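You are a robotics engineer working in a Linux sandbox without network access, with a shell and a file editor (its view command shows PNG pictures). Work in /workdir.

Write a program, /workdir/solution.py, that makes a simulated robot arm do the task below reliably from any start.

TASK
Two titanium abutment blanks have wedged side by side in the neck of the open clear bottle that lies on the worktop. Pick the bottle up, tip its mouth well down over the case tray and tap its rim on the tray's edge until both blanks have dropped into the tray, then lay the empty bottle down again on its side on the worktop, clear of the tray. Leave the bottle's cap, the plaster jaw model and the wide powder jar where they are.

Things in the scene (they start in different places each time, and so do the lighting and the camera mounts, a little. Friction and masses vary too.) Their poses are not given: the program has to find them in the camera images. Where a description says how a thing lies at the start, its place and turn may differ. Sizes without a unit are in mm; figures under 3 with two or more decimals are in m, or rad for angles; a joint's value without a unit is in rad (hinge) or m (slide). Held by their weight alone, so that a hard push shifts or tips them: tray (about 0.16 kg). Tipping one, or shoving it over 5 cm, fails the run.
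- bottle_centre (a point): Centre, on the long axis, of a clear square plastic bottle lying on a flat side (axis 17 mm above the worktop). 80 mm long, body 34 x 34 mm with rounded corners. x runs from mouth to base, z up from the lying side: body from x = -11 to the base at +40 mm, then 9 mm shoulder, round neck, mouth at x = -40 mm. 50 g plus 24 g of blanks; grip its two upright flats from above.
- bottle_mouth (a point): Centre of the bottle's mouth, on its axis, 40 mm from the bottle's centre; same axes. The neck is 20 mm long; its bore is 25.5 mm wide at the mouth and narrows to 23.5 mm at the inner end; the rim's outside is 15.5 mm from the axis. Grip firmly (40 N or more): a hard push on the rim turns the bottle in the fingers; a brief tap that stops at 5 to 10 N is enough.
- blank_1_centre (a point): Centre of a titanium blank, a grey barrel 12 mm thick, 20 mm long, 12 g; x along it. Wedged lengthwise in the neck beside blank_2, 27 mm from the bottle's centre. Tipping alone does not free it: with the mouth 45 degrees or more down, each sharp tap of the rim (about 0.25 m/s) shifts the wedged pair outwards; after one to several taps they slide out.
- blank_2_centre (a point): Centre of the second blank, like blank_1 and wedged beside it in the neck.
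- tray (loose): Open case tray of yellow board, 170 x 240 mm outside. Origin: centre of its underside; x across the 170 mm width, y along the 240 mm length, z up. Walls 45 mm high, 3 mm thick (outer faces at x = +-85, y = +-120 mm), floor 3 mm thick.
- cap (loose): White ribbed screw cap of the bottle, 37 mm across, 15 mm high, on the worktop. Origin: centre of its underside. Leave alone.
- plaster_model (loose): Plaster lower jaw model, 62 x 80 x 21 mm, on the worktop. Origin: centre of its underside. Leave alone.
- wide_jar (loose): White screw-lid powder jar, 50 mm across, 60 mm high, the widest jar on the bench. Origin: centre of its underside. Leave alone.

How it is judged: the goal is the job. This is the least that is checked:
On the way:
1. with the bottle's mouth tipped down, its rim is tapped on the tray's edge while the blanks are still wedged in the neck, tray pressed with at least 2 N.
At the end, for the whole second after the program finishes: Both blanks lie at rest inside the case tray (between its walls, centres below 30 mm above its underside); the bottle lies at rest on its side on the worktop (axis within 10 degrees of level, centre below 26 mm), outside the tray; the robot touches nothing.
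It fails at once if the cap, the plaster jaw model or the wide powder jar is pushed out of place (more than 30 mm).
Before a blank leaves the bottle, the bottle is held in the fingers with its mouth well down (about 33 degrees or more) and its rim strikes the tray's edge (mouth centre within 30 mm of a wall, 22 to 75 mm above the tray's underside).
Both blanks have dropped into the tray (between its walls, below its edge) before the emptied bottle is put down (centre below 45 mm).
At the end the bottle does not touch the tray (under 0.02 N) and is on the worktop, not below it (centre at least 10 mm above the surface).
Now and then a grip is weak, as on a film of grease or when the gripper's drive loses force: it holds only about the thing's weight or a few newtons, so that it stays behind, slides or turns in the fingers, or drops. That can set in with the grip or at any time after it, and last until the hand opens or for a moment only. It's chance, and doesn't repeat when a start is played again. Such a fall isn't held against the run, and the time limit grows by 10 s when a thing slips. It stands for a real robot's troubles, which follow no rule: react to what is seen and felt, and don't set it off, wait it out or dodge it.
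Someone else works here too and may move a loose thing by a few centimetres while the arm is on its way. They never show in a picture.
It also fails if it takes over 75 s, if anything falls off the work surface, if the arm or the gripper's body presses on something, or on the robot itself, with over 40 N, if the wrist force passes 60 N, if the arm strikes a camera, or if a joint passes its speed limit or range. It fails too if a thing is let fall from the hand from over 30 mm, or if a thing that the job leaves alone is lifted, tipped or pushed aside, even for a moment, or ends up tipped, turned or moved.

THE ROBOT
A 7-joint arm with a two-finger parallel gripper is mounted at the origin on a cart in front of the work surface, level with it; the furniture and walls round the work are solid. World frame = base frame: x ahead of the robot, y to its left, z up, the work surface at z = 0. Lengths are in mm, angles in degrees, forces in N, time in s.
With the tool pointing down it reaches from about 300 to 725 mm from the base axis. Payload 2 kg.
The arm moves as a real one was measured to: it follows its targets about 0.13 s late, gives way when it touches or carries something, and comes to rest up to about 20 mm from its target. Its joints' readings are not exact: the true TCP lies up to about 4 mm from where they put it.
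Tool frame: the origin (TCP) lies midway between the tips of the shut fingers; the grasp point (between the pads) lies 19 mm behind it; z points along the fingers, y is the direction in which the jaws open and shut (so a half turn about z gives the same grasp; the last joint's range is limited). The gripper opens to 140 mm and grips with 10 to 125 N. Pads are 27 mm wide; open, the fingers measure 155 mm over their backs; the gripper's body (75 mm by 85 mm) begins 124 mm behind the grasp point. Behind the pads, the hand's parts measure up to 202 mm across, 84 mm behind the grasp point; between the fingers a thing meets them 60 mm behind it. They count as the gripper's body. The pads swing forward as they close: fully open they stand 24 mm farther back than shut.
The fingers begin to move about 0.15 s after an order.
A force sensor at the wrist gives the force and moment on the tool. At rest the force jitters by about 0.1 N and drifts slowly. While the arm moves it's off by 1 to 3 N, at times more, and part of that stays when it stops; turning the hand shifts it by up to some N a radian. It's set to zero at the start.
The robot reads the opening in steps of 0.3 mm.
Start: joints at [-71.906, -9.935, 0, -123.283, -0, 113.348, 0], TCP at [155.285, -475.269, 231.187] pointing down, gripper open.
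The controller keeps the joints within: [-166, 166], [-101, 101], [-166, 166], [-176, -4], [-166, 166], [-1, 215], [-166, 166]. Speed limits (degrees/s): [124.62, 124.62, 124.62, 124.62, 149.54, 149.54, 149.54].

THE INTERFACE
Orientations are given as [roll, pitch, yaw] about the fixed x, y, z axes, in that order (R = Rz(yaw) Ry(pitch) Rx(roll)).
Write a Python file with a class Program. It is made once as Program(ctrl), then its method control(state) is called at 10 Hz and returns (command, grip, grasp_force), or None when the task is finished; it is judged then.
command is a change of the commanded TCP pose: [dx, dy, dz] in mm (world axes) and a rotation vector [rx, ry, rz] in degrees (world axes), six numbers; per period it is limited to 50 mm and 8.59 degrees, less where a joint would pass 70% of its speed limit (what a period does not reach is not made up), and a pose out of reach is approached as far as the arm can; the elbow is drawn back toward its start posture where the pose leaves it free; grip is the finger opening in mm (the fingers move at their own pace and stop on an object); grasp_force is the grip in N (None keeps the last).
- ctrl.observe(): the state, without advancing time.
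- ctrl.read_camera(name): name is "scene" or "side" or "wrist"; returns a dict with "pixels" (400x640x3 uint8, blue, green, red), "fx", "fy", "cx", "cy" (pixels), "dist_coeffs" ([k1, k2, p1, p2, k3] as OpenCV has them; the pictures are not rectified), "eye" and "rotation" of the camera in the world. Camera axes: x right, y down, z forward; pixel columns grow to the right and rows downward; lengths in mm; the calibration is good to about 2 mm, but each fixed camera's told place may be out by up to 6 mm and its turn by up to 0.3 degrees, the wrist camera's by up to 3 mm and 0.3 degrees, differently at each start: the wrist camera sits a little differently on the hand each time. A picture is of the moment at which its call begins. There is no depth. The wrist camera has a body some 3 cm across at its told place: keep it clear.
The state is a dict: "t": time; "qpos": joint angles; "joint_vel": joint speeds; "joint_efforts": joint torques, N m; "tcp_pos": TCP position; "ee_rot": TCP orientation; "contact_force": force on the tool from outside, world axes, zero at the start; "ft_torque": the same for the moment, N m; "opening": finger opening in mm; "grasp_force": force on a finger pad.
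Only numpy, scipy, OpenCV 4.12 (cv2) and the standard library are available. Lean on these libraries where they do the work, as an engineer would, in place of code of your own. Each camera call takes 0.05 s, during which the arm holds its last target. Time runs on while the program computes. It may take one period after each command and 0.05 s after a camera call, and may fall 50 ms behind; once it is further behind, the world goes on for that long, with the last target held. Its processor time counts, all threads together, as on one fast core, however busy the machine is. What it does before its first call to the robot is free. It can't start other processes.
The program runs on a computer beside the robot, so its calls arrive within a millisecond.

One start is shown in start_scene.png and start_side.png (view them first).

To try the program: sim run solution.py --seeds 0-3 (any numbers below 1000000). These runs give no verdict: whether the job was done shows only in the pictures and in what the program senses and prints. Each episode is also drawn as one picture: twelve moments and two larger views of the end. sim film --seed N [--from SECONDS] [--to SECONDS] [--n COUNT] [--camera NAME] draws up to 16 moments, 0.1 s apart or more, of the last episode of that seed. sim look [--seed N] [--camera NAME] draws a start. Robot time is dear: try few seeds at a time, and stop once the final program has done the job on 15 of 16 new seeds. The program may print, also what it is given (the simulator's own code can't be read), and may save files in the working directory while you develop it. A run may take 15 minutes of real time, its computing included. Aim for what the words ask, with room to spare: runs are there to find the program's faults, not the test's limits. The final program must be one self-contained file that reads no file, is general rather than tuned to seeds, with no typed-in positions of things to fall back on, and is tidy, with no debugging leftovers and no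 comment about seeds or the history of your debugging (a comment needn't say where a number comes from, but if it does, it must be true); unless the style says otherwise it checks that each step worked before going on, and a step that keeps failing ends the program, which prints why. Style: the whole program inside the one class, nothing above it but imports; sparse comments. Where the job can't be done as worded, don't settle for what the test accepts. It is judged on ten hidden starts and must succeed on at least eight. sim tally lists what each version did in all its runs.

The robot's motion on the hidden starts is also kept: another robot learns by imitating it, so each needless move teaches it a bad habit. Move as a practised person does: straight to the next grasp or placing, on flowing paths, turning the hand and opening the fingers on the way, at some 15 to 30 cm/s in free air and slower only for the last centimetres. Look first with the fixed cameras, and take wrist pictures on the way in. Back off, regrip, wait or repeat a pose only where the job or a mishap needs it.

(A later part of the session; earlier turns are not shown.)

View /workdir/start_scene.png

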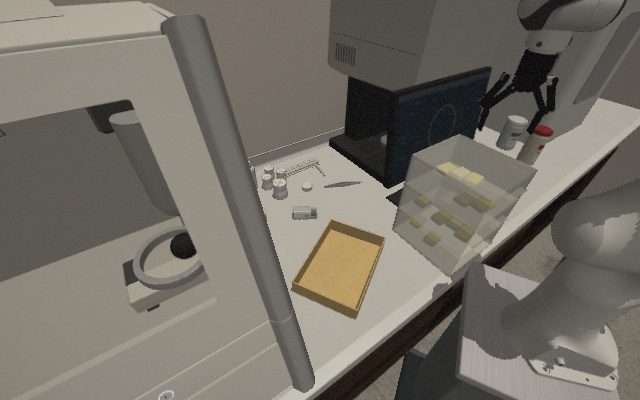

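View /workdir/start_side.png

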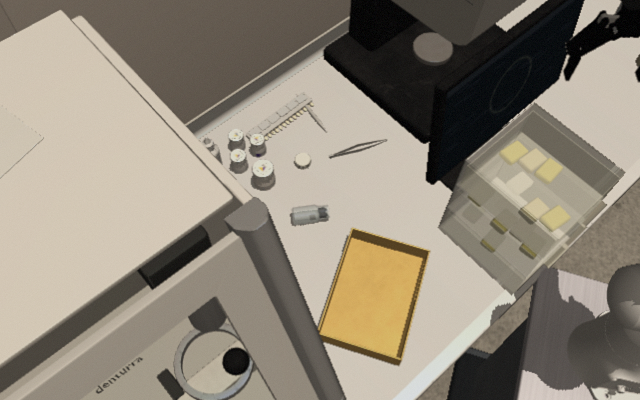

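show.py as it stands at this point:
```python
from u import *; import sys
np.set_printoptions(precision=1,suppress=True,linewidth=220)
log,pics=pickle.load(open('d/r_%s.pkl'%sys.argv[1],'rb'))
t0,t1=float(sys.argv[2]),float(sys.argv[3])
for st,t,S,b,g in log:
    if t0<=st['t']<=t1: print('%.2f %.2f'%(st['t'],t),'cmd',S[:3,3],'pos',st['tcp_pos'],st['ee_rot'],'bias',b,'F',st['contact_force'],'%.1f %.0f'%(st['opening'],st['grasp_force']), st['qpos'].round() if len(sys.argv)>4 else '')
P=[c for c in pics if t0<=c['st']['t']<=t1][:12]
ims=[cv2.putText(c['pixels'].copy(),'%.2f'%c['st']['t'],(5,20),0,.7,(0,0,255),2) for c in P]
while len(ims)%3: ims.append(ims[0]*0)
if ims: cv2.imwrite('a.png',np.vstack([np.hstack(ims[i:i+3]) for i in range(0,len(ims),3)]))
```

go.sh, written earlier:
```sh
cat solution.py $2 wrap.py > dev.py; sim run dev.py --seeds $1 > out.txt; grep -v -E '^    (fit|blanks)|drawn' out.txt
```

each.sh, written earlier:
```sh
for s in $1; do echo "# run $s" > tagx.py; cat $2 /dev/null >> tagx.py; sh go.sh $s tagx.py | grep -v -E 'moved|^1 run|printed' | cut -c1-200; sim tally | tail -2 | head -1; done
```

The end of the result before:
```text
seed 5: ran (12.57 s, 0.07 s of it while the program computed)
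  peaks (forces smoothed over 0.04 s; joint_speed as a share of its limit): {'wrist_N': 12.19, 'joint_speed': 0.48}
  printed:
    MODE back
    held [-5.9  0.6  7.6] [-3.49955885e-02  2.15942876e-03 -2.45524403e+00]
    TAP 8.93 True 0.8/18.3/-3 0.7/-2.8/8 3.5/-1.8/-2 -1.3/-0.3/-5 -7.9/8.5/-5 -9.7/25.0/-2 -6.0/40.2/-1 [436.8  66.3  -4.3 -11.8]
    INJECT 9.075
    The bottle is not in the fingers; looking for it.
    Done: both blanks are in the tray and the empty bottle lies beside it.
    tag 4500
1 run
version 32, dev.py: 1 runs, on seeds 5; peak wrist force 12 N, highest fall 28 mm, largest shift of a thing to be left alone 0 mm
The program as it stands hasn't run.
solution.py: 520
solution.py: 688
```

```bash
cd /workdir && ls -t pics | head -2; cp pics/$(ls -t pics | head -1) a.png; sed -n '520p;688p' solution.py
```

View /workdir/a.png

```text
film_72_5.png
film_71_29.png
        fit = self.find_tray(cam, np.r_[self.tray[:2], (self.tray if from_above is None else from_above)[2], self.tray[3]])
        start = self.frame([*self.bottle[:2, 3], self.grasp_pose(0, 17 - self.TIP_HEIGHT)[2]], self.heading(cam["hand"]))
```

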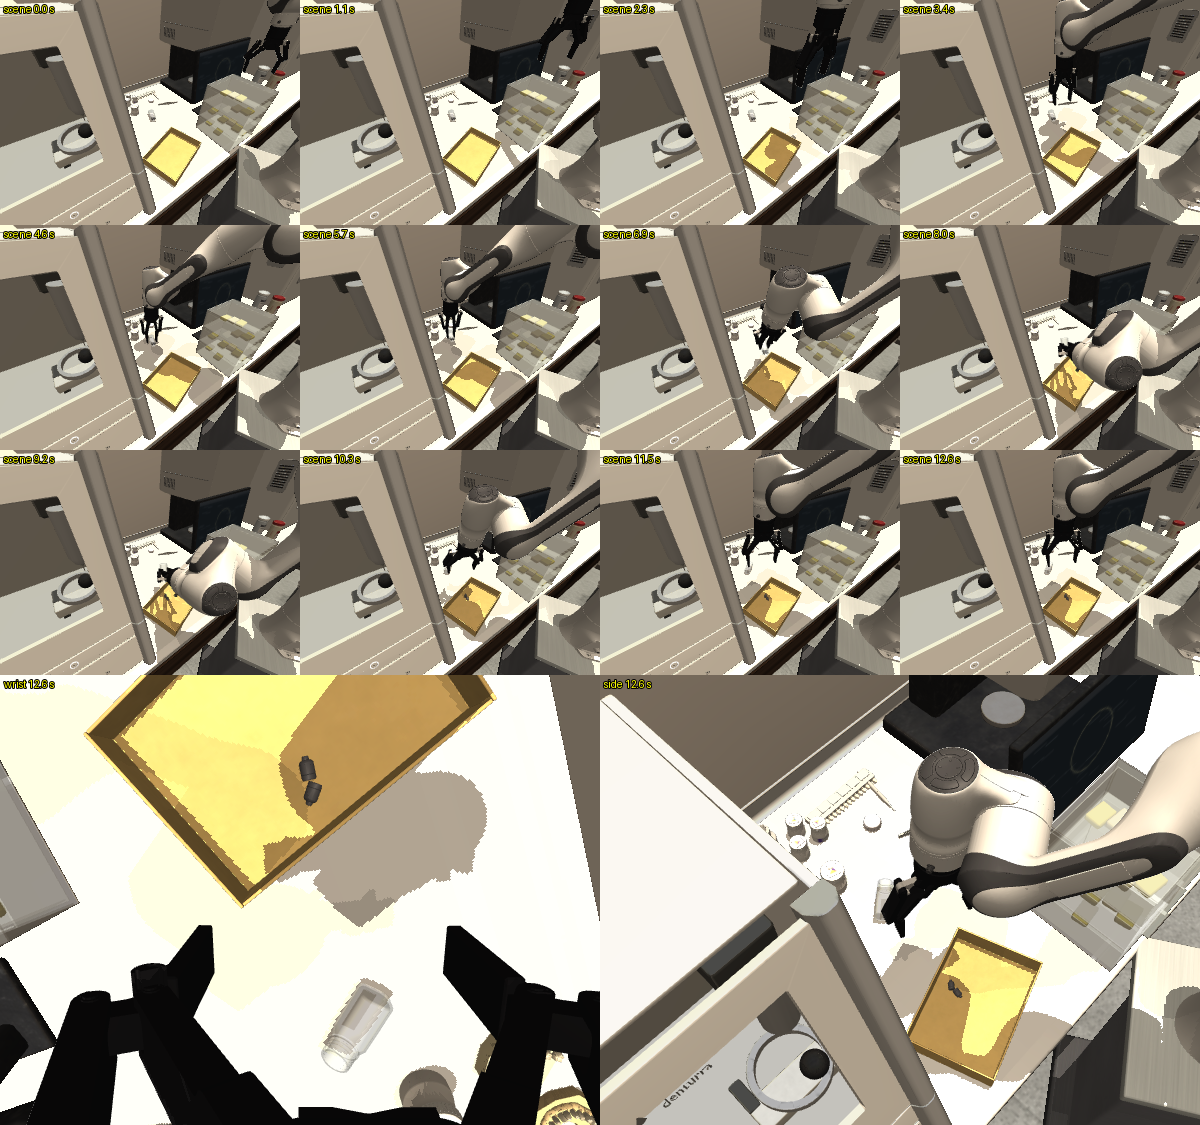

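```bash
cd /workdir && python3 - <<'E'
s=open('solution.py').read()
def R(a,b):
    global s
    assert s.count(a)==1,a
    s=s.replace(a,b)
R("""        fit = self.find_tray(cam, np.r_[self.tray[:2], (self.tray if from_above is None else from_above)[2], self.tray[3]])
""","""        height = (self.tray if from_above is None else from_above)[2]
        fit = self.find_tray(cam, np.r_[self.tray[:2], height, self.tray[3]])
""")
R("""        start = self.frame([*self.bottle[:2, 3], self.grasp_pose(0, 17 - self.TIP_HEIGHT)[2]], self.heading(cam["hand"]))
""","""        height = self.grasp_pose(0, 17 - self.TIP_HEIGHT)[2]
        start = self.frame([*self.bottle[:2, 3], height], self.heading(cam["hand"]))
""")
open('solution.py','w').write(s)
E
cp solution.py dbg_version.py; sed -i '/# DBG/d' solution.py; python3 -m pyflakes solution.py 2>&1 | head; grep -n "print\|DBG" solution.py; sim run solution.py --seeds 100-107; sim tally | tail -2
cat > ends.py <<'E'
import cv2,glob,sys,os,numpy as np
ims=[]
for s in sys.argv[1:]:
    f=max(glob.glob('pics/film_*_%s.png'%s),key=os.path.getmtime); im=cv2.imread(f)[675:]
    ims.append(cv2.putText(cv2.resize(im,None,fx=.8,fy=.8,interpolation=cv2.INTER_AREA),s,(400,30),0,1,(0,0,255),2))
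if len(ims)%2: ims.append(ims[0]*0)
cv2.imwrite('a.png',np.vstack([np.hstack(ims[i:i+2]) for i in range(0,len(ims),2)]))
E
python3 ends.py $(seq 100 107)
```

View /workdir/a.png

```text
79:                    print("The bottle is not in the fingers; looking for it.")
81:                if not self.pair and self.tray_gap(self.footprint(self.bottle)).min() > 3:
89:            print("Done: both blanks are in the tray and the empty bottle lies beside it.")
91:            print("Stopped:", why)
195:            print("The grip is weak; taking hold again.")
417:    def footprint(self, bottle):
seed 100: ran (21.96 s, 0.06 s of it while the program computed)
  peaks (forces smoothed over 0.04 s; joint_speed as a share of its limit): {'wrist_N': 12.48, 'joint_speed': 0.61}
  printed:
    Done: both blanks are in the tray and the empty bottle lies beside it.
seed 101: ran (13.81 s, 0.06 s of it while the program computed)
  peaks (forces smoothed over 0.04 s; joint_speed as a share of its limit): {'wrist_N': 11.92, 'joint_speed': 0.59}
  printed:
    Done: both blanks are in the tray and the empty bottle lies beside it.
seed 102: ran (13.66 s, 0.06 s of it while the program computed)
  peaks (forces smoothed over 0.04 s; joint_speed as a share of its limit): {'wrist_N': 8.7, 'joint_speed': 0.66}; upsets: ['tray was moved 26 mm at 3.0 s']
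  printed:
    Done: both blanks are in the tray and the empty bottle lies beside it.
seed 103: ran (13.86 s, 0.06 s of it while the program computed)
  peaks (forces smoothed over 0.04 s; joint_speed as a share of its limit): {'wrist_N': 10.5, 'joint_speed': 0.65}; upsets: ['tray was moved 18 mm at 3.0 s']
  printed:
    Done: both blanks are in the tray and the empty bottle lies beside it.
seed 104: ran (13.55 s, 0.05 s of it while the program computed)
  peaks (forces smoothed over 0.04 s; joint_speed as a share of its limit): {'wrist_N': 11.91, 'joint_speed': 0.66}
  printed:
    Done: both blanks are in the tray and the empty bottle lies beside it.
seed 105: ran (13.99 s, 0.09 s of it while the program computed)
  peaks (forces smoothed over 0.04 s; joint_speed as a share of its limit): {'wrist_N': 5.21, 'joint_speed': 0.66}; upsets: ['tray was moved 29 mm at 6.2 s']
  printed:
    Done: both blanks are in the tray and the empty bottle lies beside it.
seed 106: ran (16.87 s, 0.17 s of it while the program computed)
  peaks (forces smoothed over 0.04 s; joint_speed as a share of its limit): {'wrist_N': 5.4, 'joint_speed': 0.58}
  printed:
    Stopped: the bottle cannot be found lying at rest
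seed 107: ran (14.25 s)
  peaks (forces smoothed over 0.04 s; joint_speed as a share of its limit): {'wrist_N': 11.46, 'joint_speed': 0.66}
  printed:
    Done: both blanks are in the tray and the empty bottle lies beside it.
seed 100 drawn, picture: /workdir/pics/film_80_100.png
seed 101 drawn, picture: /workdir/pics/film_80_101.png
seed 102 drawn, picture: /workdir/pics/film_80_102.png
seed 103 drawn, picture: /workdir/pics/film_80_103.png
seed 104 drawn, picture: /workdir/pics/film_80_104.png
seed 105 drawn, picture: /workdir/pics/film_80_105.png
seed 106 drawn, picture: /workdir/pics/film_80_106.png
seed 107 drawn, picture: /workdir/pics/film_80_107.png
8 run
version 32, dev.py: 1 runs, on seeds 5; peak wrist force 12 N, highest fall 28 mm, largest shift of a thing to be left alone 0 mm
version 33, solution.py as it stands: 8 runs, on seeds 100-107; peak wrist force 12 N, highest fall 34 mm, largest shift of a thing to be left alone 0 mm
```

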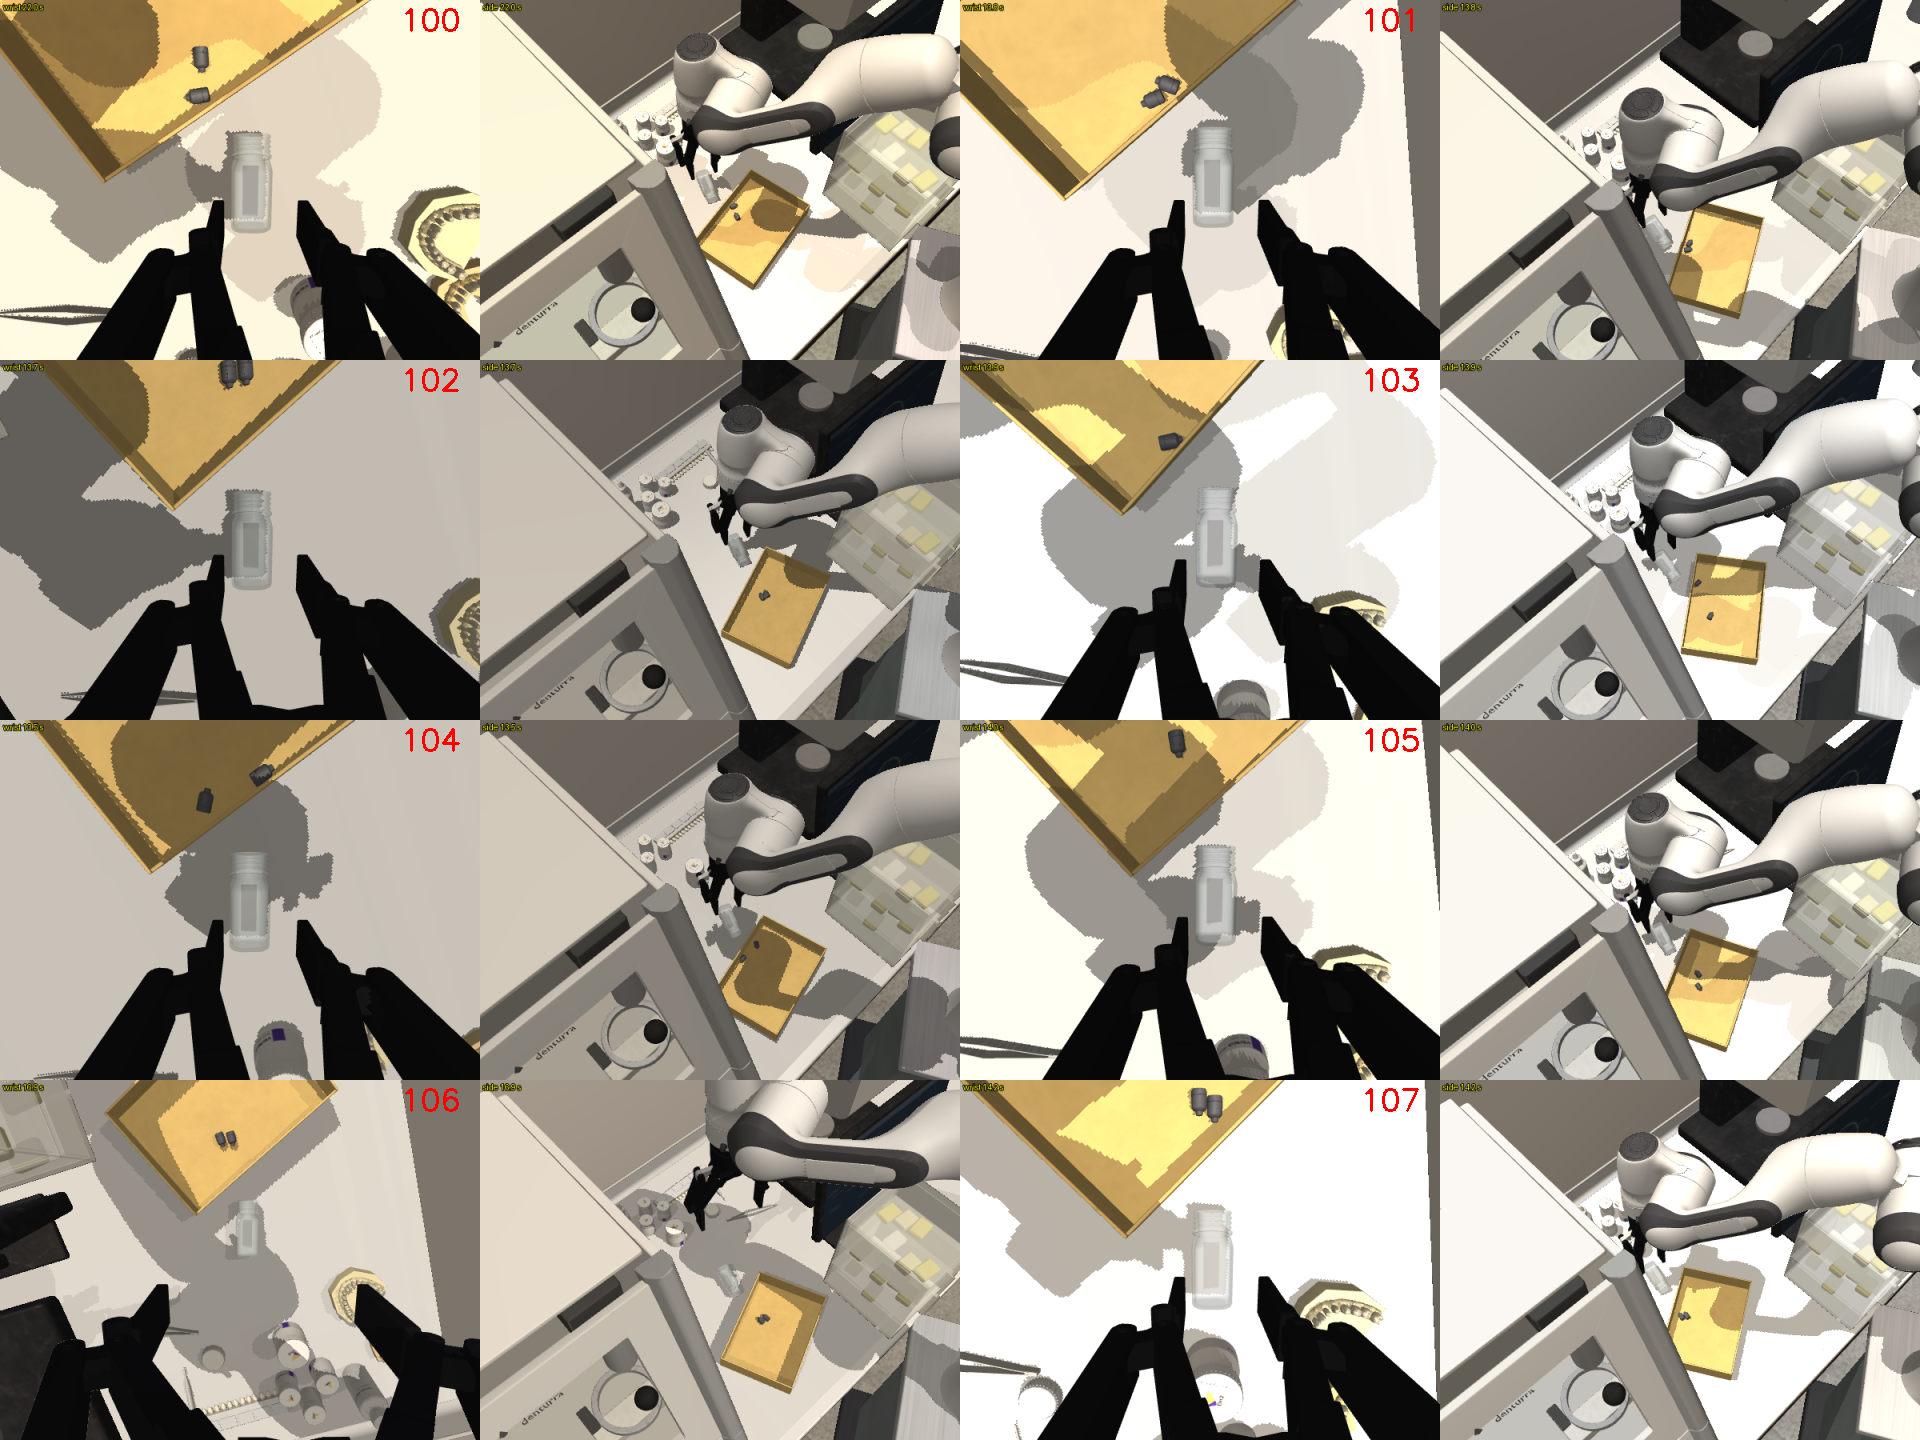

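```bash
cd /workdir && cp solution.py v33.py && sed -i 's/^cat solution.py/cat dbg_version.py/' go.sh && sim film --seed 100 --from 4.5 --to 12 --n 12 --camera wrist; for s in 100 105 106; do sh each.sh $s | grep -v throttle; cp out.txt out_$s.txt; done; grep -E "fit 1[1-9]" out_106.txt | head -20; grep -E "blanks|moved" out_100.txt
```

```text
picture: /workdir/pics/part_7_100.png
seed 100: ran (14.1 s)
  peaks (forces smoothed over 0.04 s; joint_speed as a share of its limit): {'wrist_N': 11.94, 'joint_speed': 0.61}
    held [-6.9  0.   6.8] [ 0.09793266 -0.13754008  0.48911428]
    TAP 9.15 True 0.3/12.7/1 2.8/-2.4/7 4.2/-1.4/1 1.7/0.9/-2 -2.4/10.6/0 -4.2/27.1/2 -2.9/41.4/1 [522.3 -27.1  -2.3 -18.8]
    Done: both blanks are in the tray and the empty bottle lies beside it.
    tag 4296
version 33, solution.py as it stands: 8 runs, on seeds 100-107; peak wrist force 12 N, highest fall 34 mm, largest shift of a thing to be left alone 0 mm
seed 105: ran (13.97 s, 0.07 s of it while the program computed)
  peaks (forces smoothed over 0.04 s; joint_speed as a share of its limit): {'wrist_N': 5.19, 'joint_speed': 0.66}; upsets: ['tray was moved 29 mm at 6.2 s']
    held [-8.5  2.6  6.6] [ 0.14795424 -0.1984106  -1.53409959]
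    TAP 9.02 False -1.0/15.5/-3 -1.2/-8.2/-6 -4.4/-18.0/-6 -3.8/-12.7/-5 -3.6/3.6/-2 -3.2/25.1/-3 -0.9/42.1/-2 [510.2  51.1  -3.   -5. ]
    Done: both blanks are in the tray and the empty bottle lies beside it.
    tag 4439
version 34, dev.py: 1 runs, on seeds 100; peak wrist force 12 N, highest fall 23 mm, largest shift of a thing to be left alone 0 mm
seed 106: ran (16.75 s, 0.05 s of it while the program computed)
  peaks (forces smoothed over 0.04 s; joint_speed as a share of its limit): {'wrist_N': 5.64, 'joint_speed': 0.58}
    held [-5.4 -0.3  6.7] [ 0.03183765  0.1901708  -0.68106808]
    TAP 8.65 True 0.8/17.9/-2 -3.6/-6.6/-4 -7.8/-16.9/-4 -7.5/-12.1/-5 -7.9/2.7/-3 -6.9/23.3/-2 -3.6/40.5/-2 [460.6   2.6  -2.7  -6.7]
    Stopped: the bottle cannot be found lying at rest
    tag 4454
version 35, dev.py: 1 runs, on seeds 105; peak wrist force 5 N, highest fall 19 mm, largest shift of a thing to be left alone 0 mm
    fit 12.2 None [600.7 -93.8  15.5] -47.7 0.55 0.00 0.94 -12 False
    fit 12.2 None [ 620.3 -114.8   15.5] 133.5 0.47 0.00 0.84 -9 False
    fit 12.2 None [601.  -94.3  15.5] 132.4 0.52 0.00 0.97 -12 False
    fit 12.2 None [ 617.8 -116.4   15.5] -50.1 0.45 0.00 0.94 -1 False
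    fit 12.9 None [563.  -32.5  15.5] 82.3 0.40 0.00 0.99 8 False
    fit 12.9 None [598.8 -92.2  15.5] -48.8 0.48 0.00 0.96 -11 False
    fit 12.9 None [568.1  16.4  15.5] -94.3 0.38 0.00 0.98 6 False
    fit 12.9 None [ 492.3 -134.4   15.5] 177.3 0.36 0.00 0.95 112 False
    fit 13.2 None [563.1 -36.   15.5] 82.7 0.42 0.00 1.00 8 False
    fit 13.2 None [568.5  15.8  15.5] -94.3 0.39 0.00 0.98 5 False
    fit 13.2 None [ 492.7 -134.3   15.5] 177.1 0.35 0.00 0.94 110 False
    fit 13.2 None [568.5  17.9  15.5] 82.3 0.41 0.00 1.00 5 False
    fit 13.5 None [563.1 -35.4  15.5] 82.9 0.42 0.00 0.99 9 False
    fit 13.5 None [568.4  17.1  15.5] 82.5 0.39 0.00 1.00 6 False
    fit 13.5 None [568.4  16.6  15.5] -94.5 0.39 0.00 0.98 7 False
    fit 13.5 None [605.8 -88.6  15.5] -43.8 0.49 0.00 0.95 -8 False
    fit 13.8 None [563.  -36.2  15.5] 82.5 0.41 0.00 0.99 9 False
    fit 13.8 None [ 493.1 -134.4   15.5] 177.5 0.34 0.00 0.90 112 False
    fit 13.8 None [568.6  17.3  15.5] 82.8 0.38 0.00 1.00 6 False
    fit 13.8 None [602.2 -95.3  15.5] -51.3 0.46 0.00 0.92 -11 False
    blanks 4.95 [0.89 0.65]
    blanks 6.5 [0.94 0.52]
    moved [ 0.1 -0.  -0.2]
    blanks 7.75 [0.97 0.55]
    moved [ 0.1 -0.1 -0.5]
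    blanks 8.2 [0.96 0.58]
    moved [ 0.1 -0.  -0.1]
    blanks 9.15 [0.27 1.46]
    Done: both blanks are in the tray and the empty bottle lies beside it.
```

View /workdir/pics/part_7_100.png

```bash
cd /workdir && python3 show.py 4454 7.7 8.7 q | cut -c1-250; python3 show.py 4439 7.5 9.1 q | cut -c1-250;  python3 show.py 4357 7.4 8.5 q | cut -c1-250; python3 show.py 4296 8 9.2 q | cut -c1-250
```

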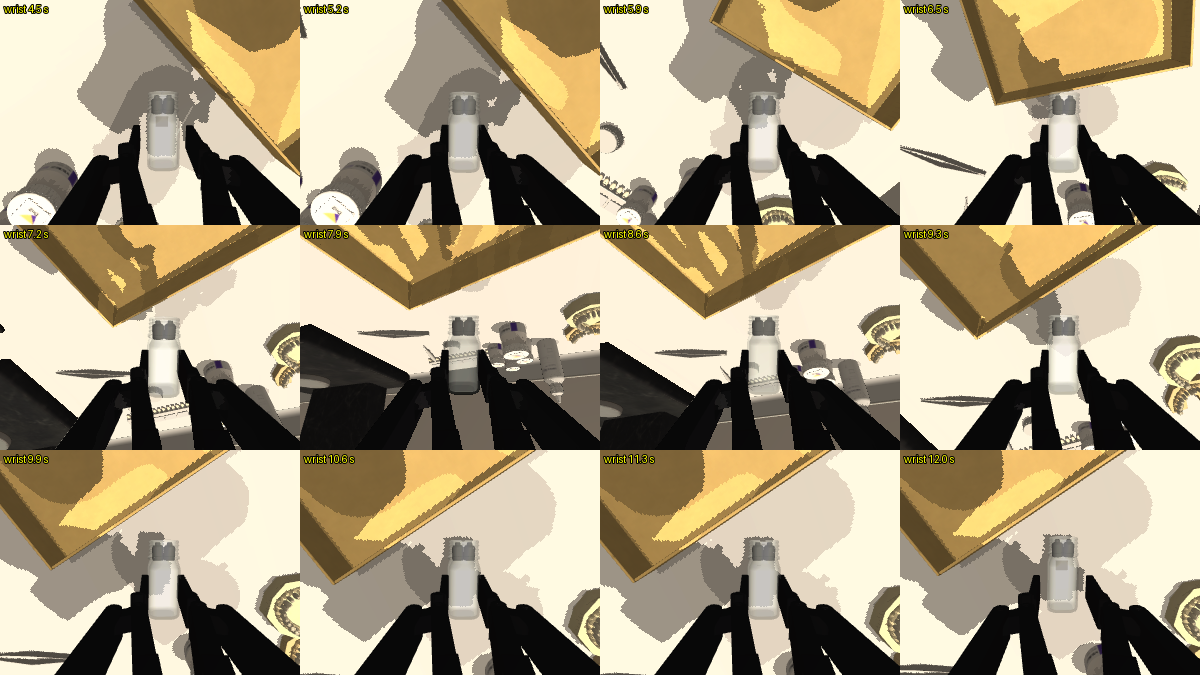

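```text
7.70 7.75 cmd [554.2 -56.8 107. ] pos [547.4 -58.9 133.3] [-179.2  -54.3  -47.4] bias [-0.   0.  13.9  0.  -1.8  0. ] F [-0.4 -0.  -2. ] 31.6 53 [  -4.   -6.   17. -150.  -89.  137.  136.]
7.85 7.85 cmd [560.  -56.8  73. ] pos [548.1 -57.8 134. ] [-178.9  -55.   -47.4] bias [-0.   0.  13.9  0.  -1.8  0. ] F [-0.9 -0.2 -0. ] 31.6 53 [  -3.   -6.   17. -151.  -90.  136.  137.]
7.95 7.95 cmd [558.4 -56.8  64. ] pos [550.2 -58.8 126.4] [-178.1  -56.1  -47.8] bias [-0.   0.  13.9  0.  -1.8  0. ] F [-1.6  0.2 -0.1] 31.6 53 [  -3.   -4.   17. -151.  -94.  135.  140.]
8.05 8.05 cmd [544.2 -56.8  85. ] pos [548.4 -60.1 103.4] [-178.   -56.4  -47.9] bias [-0.   0.  13.9  0.  -1.8  0. ] F [-0.2  0.7 -1.6] 31.6 53 [  -3.   -0.   17. -150.  -97.  134.  145.]
8.15 8.15 cmd [536.7 -56.8  96. ] pos [544.4 -61.6  78.7] [-179.1  -55.8  -47.6] bias [-0.   0.  13.9  0.  -1.8  0. ] F [ 0.5  0.6 -4.1] 31.6 53 [  -2.    4.   16. -150.  -99.  132.  148.]
8.25 8.25 cmd [530.7 -56.8 121. ] pos [541.  -60.5  68.3] [179.8 -55.1 -46.7] bias [-0.   0.  13.9  0.  -1.8  0. ] F [-1.4  0.1 -4.4] 31.4 53 [  -2.    5.   16. -149.  -99.  132.  148.]
8.35 8.35 cmd [526.7 -56.8 133. ] pos [541.2 -59.2  73.1] [-179.8  -55.2  -47.2] bias [-0.   0.  13.9  0.  -1.8  0. ] F [ 0.  -0.3 -4.8] 31.4 53 [  -1.    4.   16. -149.  -98.  132.  148.]
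8.45 8.45 cmd [534.7 -56.8 133. ] pos [540.8 -57.8  87.8] [-179.7  -55.3  -47.5] bias [-0.   0.  13.9  0.  -1.8  0. ] F [-0.3 -0.4 -3.2] 31.4 53 [  -0.    2.   15. -150.  -96.  133.  145.]
8.55 8.55 cmd [545.7 -56.8 133. ] pos [541.6 -56.2 108.6] [-179.   -55.8  -47.8] bias [-0.   0.  13.9  0.  -1.8  0. ] F [-1.1 -0.6 -2.5] 31.4 53 [   0.   -2.   15. -151.  -94.  133.  143.]
8.65 8.70 cmd [551.1 -60.4 138.8] pos [544.3 -55.9 126.1] [-177.9  -56.7  -48.3] bias [ 1.2 -1.  12.6  0.3 -1.  -0.1] F [-0.8 -0.7 -1.5] 31.4 53 [   1.   -4.   14. -151.  -93.  134.  141.]
7.52 7.57 cmd [581.1 -29.1 141.5] pos [580.5 -33.7 123.1] [-179.6  -45.7  -45. ] bias [-0.2  0.  13.8 -0.  -1.8  0. ] F [-2.   1.3 -2.4] 31.6 53 [   2.   -1.    8. -143.  -79.  144.  122.]
7.67 7.67 cmd [586.5 -23.9 142.4] pos [577.9 -30.5 127.5] [-179.5  -49.7  -45.3] bias [-0.1  0.  13.9 -0.  -1.8  0. ] F [-1.6  1.4 -3.8] 31.6 53 [   4.   -1.    9. -144.  -84.  140.  128.]
7.77 7.77 cmd [592.8 -18.4 142.8] pos [578.3 -29.5 132.4] [-179.4  -52.   -45.5] bias [-0.1  0.  13.9 -0.  -1.8  0. ] F [-2.6  1.9 -3.5] 31.6 53 [   5.   -1.   10. -144.  -86.  138.  131.]
7.87 7.87 cmd [598.2 -13.7 142.9] pos [579.4 -27.2 136.6] [-179.2  -53.6  -45.6] bias [-0.1  0.  13.9 -0.  -1.8  0. ] F [-1.3  2.  -2.9] 31.6 53 [   5.   -1.   10. -145.  -87.  136.  133.]
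7.97 7.97 cmd [600.5 -11.8 143. ] pos [580.7 -23.1 138.1] [-179.3  -54.4  -45.6] bias [-0.1  0.  13.9 -0.  -1.8  0. ] F [-2.   0.8 -3.6] 31.6 53 [   6.   -1.   10. -144.  -87.  134.  133.]
8.07 8.12 cmd [607.3  -9.5 109.2] pos [584.7 -18.4 139.2] [-179.2  -54.8  -45.5] bias [-0.1  0.  13.9 -0.  -1.8  0. ] F [-2.1  1.3 -2.4] 31.6 53 [   7.   -0.   10. -143.  -87.  134.  134.]
8.22 8.22 cmd [613.1  -9.5  75.2] pos [591.4 -13.9 138.5] [-179.   -55.2  -45.5] bias [-0.1  0.  13.9 -0.  -1.8  0. ] F [-1.3  1.1 -1.4] 31.6 53 [   7.    1.   10. -142.  -88.  133.  134.]
8.32 8.32 cmd [611.5  -9.5  66.2] pos [595.9 -12.5 127.6] [-178.3  -55.7  -45.9] bias [-0.1  0.  13.9 -0.  -1.8  0. ] F [-3.   1.3 -2.2] 31.6 53 [   8.    3.   10. -142.  -90.  133.  137.]
8.42 8.42 cmd [597.3  -9.5  87.2] pos [598.2 -12.3 102.9] [-178.1  -55.7  -46.1] bias [-0.1  0.  13.9 -0.  -1.8  0. ] F [-2.4 -0.9 -3.1] 31.6 53 [   8.    7.   10. -141.  -93.  132.  141.]
8.52 8.52 cmd [589.8  -9.5  98.2] pos [598.1 -14.5  79.2] [-179.1  -55.5  -45.8] bias [-0.1  0.  13.9 -0.  -1.8  0. ] F [-0.4  0.4 -5.7] 31.6 53 [   8.   11.   10. -139.  -95.  131.  143.]
8.62 8.62 cmd [583.8  -9.5 123.2] pos [595.7 -13.2  69.2] [179.8 -55.  -44.9] bias [-0.1  0.  13.9 -0.  -1.8  0. ] F [-2.2  1.  -5.8] 31.6 53 [   9.   12.    9. -139.  -95.  131.  144.]
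8.72 8.72 cmd [579.8  -9.5 135.2] pos [596.2 -10.2  74.6] [-179.6  -55.2  -45.3] bias [-0.1  0.  13.9 -0.  -1.8  0. ] F [-3.3 -0.  -5.4] 31.6 53 [  10.   12.    9. -139.  -94.  131.  144.]
8.82 8.82 cmd [587.8  -9.5 135.2] pos [596.2  -7.9  90.9] [-179.   -55.5  -46. ] bias [-0.1  0.  13.9 -0.  -1.8  0. ] F [-1.1  1.3 -2.1] 31.6 53 [  10.    9.    9. -140.  -92.  131.  142.]
8.92 8.92 cmd [598.8  -9.5 135.2] pos [596.2  -6.5 112.6] [-178.3  -56.1  -46.4] bias [-0.1  0.  13.9 -0.  -1.8  0. ] F [-1.5  2.6 -2.8] 31.6 53 [  11.    6.    9. -141.  -91.  131.  140.]
9.02 9.07 cmd [599.8 -14.8 140.7] pos [597.9  -6.9 129.8] [-177.4  -56.9  -46.9] bias [-1.5 -2.3 12.6  0.1 -1.2 -0.1] F [-2.5  1.6 -2.1] 31.6 53 [  11.    4.    8. -141.  -90.  131.  139.]
7.46 7.51 cmd [571.5  -8.7 105.4] pos [565.5  -8.8 129.2] [-179.4  -54.4  -42.6] bias [-0.   0.  13.9 -0.  -1.8 -0. ] F [ 0.2 -0.3 -0.4] 31.9 52 [   4.   -2.   14. -147.  -90.  136.  136.]
7.61 7.61 cmd [577.   -8.7  71.4] pos [566.3  -9.1 129.8] [-179.2  -55.   -42.6] bias [-0.   0.  13.9 -0.  -1.8 -0. ] F [ 0.7 -0.3  1.1] 31.9 52 [   4.   -2.   14. -148.  -91.  135.  137.]
7.71 7.71 cmd [575.5  -8.7  62.4] pos [568.5 -10.  122.7] [-178.3  -56.   -43. ] bias [-0.   0.  13.9 -0.  -1.8 -0. ] F [1.7 1.4 2.3] 31.9 52 [   4.   -1.   14. -148.  -94.  135.  140.]
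7.81 7.81 cmd [561.5  -8.7  83.4] pos [566.6 -12.1 100.1] [-178.2  -56.2  -43.1] bias [-0.   0.  13.9 -0.  -1.8 -0. ] F [ 1.9  0.6 -0.8] 31.9 52 [   5.    3.   14. -147.  -97.  133.  144.]
7.91 7.91 cmd [554.5  -8.7  94.4] pos [567.6 -15.7  84.2] [-179.   -56.9  -42.9] bias [-0.   0.  13.9 -0.  -1.8 -0. ] F [ 3.1 -1.8  6.5] 31.9 51 [   5.    6.   14. -147.  -99.  131.  147.]
8.01 8.01 cmd [548.5  -8.7 119.4] pos [569.4 -14.8  85. ] [-179.3  -57.4  -42.6] bias [-0.   0.  13.9 -0.  -1.8 -0. ] F [ 1.5 -0.4  1.3] 31.9 52 [   6.    6.   13. -146.  -99.  131.  147.]
8.11 8.11 cmd [544.5  -8.7 131.4] pos [566.1 -11.4  85.9] [-178.9  -56.9  -43.1] bias [-0.   0.  13.9 -0.  -1.8 -0. ] F [ 1.2 -0.1 -1.1] 31.9 52 [   7.    6.   13. -147.  -98.  131.  147.]
8.21 8.21 cmd [552.5  -8.7 131.4] pos [560.7  -9.1  93.4] [-179.2  -56.2  -43. ] bias [-0.   0.  13.9 -0.  -1.8 -0. ] F [ 0.1 -0.8 -1.8] 31.9 52 [   7.    4.   13. -147.  -96.  132.  145.]
8.31 8.31 cmd [563.5  -8.7 131.4] pos [558.7  -7.5 109. ] [-178.9  -56.3  -43.1] bias [-0.   0.  13.9 -0.  -1.8 -0. ] F [ 0.8 -0.4  1. ] 31.9 52 [   8.    1.   12. -148.  -94.  133.  143.]
8.41 8.46 cmd [569.1 -11.6 136.2] pos [560.9  -7.2 123.9] [-178.   -56.9  -43.5] bias [ 1.5 -0.4 12.4  0.3 -0.9 -0.1] F [-0.5  0.4  0.8] 31.9 52 [   8.   -1.   12. -149.  -94.  133.  141.]
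8.00 8.00 cmd [ 600.  -105.1  141.4] pos [ 602.6 -101.1  128.4] [-179.2  -52.4  -52.5] bias [-0.1  0.1 13.9  0.  -1.8  0. ] F [0.1 1.6 0.5] 31.6 53 [   9.    4.   -2. -139.  -87.  138.  131.]
8.10 8.10 cmd [ 599.  -106.1  141.9] pos [ 601.6 -102.3  130.2] [-179.1  -53.7  -52.7] bias [-0.1  0.  13.9  0.  -1.8  0. ] F [-0.7  0.5  0.1] 31.6 53 [   9.    4.   -2. -139.  -88.  136.  133.]
8.20 8.25 cmd [ 604.  -104.5  108.2] pos [ 600.4 -103.8  130.5] [-179.2  -54.3  -52.7] bias [-0.1  0.  13.9  0.  -1.8  0. ] F [-0.   0.7  0.2] 31.6 53 [   9.    4.   -2. -140.  -89.  136.  133.]
8.35 8.35 cmd [ 609.8 -104.5   74.2] pos [ 600.5 -105.   130.4] [-179.   -54.7  -52.8] bias [-0.1  0.  13.9  0.  -1.8  0. ] F [0.1 0.2 2.3] 31.6 53 [   9.    4.   -2. -140.  -90.  136.  134.]
8.45 8.45 cmd [ 608.2 -104.5   65.2] pos [ 601.7 -104.9  122.2] [-178.   -55.3  -53.3] bias [-0.1  0.  13.9  0.  -1.8  0. ] F [1.5 0.3 3.1] 31.6 53 [   9.    5.   -2. -140.  -92.  136.  137.]
8.55 8.55 cmd [ 594.  -104.5   86.2] pos [ 599.  -105.5   99. ] [-177.8  -55.3  -53.4] bias [-0.1  0.  13.9  0.  -1.8  0. ] F [-0.1  0.3  1.3] 31.6 53 [   9.    8.   -2. -140.  -95.  136.  141.]
8.65 8.65 cmd [ 586.5 -104.5   97.2] pos [ 599.7 -109.5   84.3] [-178.5  -56.2  -53.2] bias [-0.1  0.  13.9  0.  -1.8  0. ] F [0.4 1.  6.9] 31.6 54 [   9.   11.   -2. -139.  -97.  134.  144.]
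8.75 8.75 cmd [ 580.5 -104.5  122.2] pos [ 600.8 -109.9   85.4] [-178.8  -56.7  -53. ] bias [-0.1  0.  13.9  0.  -1.8  0. ] F [1.3 0.8 0.8] 31.6 54 [  10.   11.   -2. -139.  -97.  134.  144.]
8.85 8.85 cmd [ 576.5 -104.5  134.2] pos [ 598.5 -108.9   87.7] [-178.6  -56.6  -53.3] bias [-0.1  0.  13.9  0.  -1.8  0. ] F [-0.3 -0.1 -1.9] 31.6 54 [  10.   10.   -2. -139.  -97.  134.  144.]
8.95 8.95 cmd [ 584.5 -104.5  134.2] pos [ 594.3 -108.9   97.4] [-178.7  -56.4  -53.4] bias [-0.1  0.  13.9  0.  -1.8  0. ] F [-0.1  1.   0.5] 31.6 54 [  10.    8.   -2. -140.  -95.  134.  142.]
9.05 9.05 cmd [ 595.5 -104.5  134.2] pos [ 592.2 -108.6  113.8] [-178.3  -56.6  -53.6] bias [-0.1  0.  13.9  0.  -1.8  0. ] F [-1.2  0.5  1.8] 31.6 54 [  10.    6.   -2. -141.  -94.  134.  140.]
9.15 9.20 cmd [ 601.7 -105.2  139.3] pos [ 593.5 -107.8  128.2] [-177.5  -56.9  -54. ] bias [ 1.7  0.9 12.2  0.3 -1.  -0. ] F [-2.5  0.6  1.5] 31.6 54 [  10.    4.   -2. -142.  -93.  134.  139.]
```

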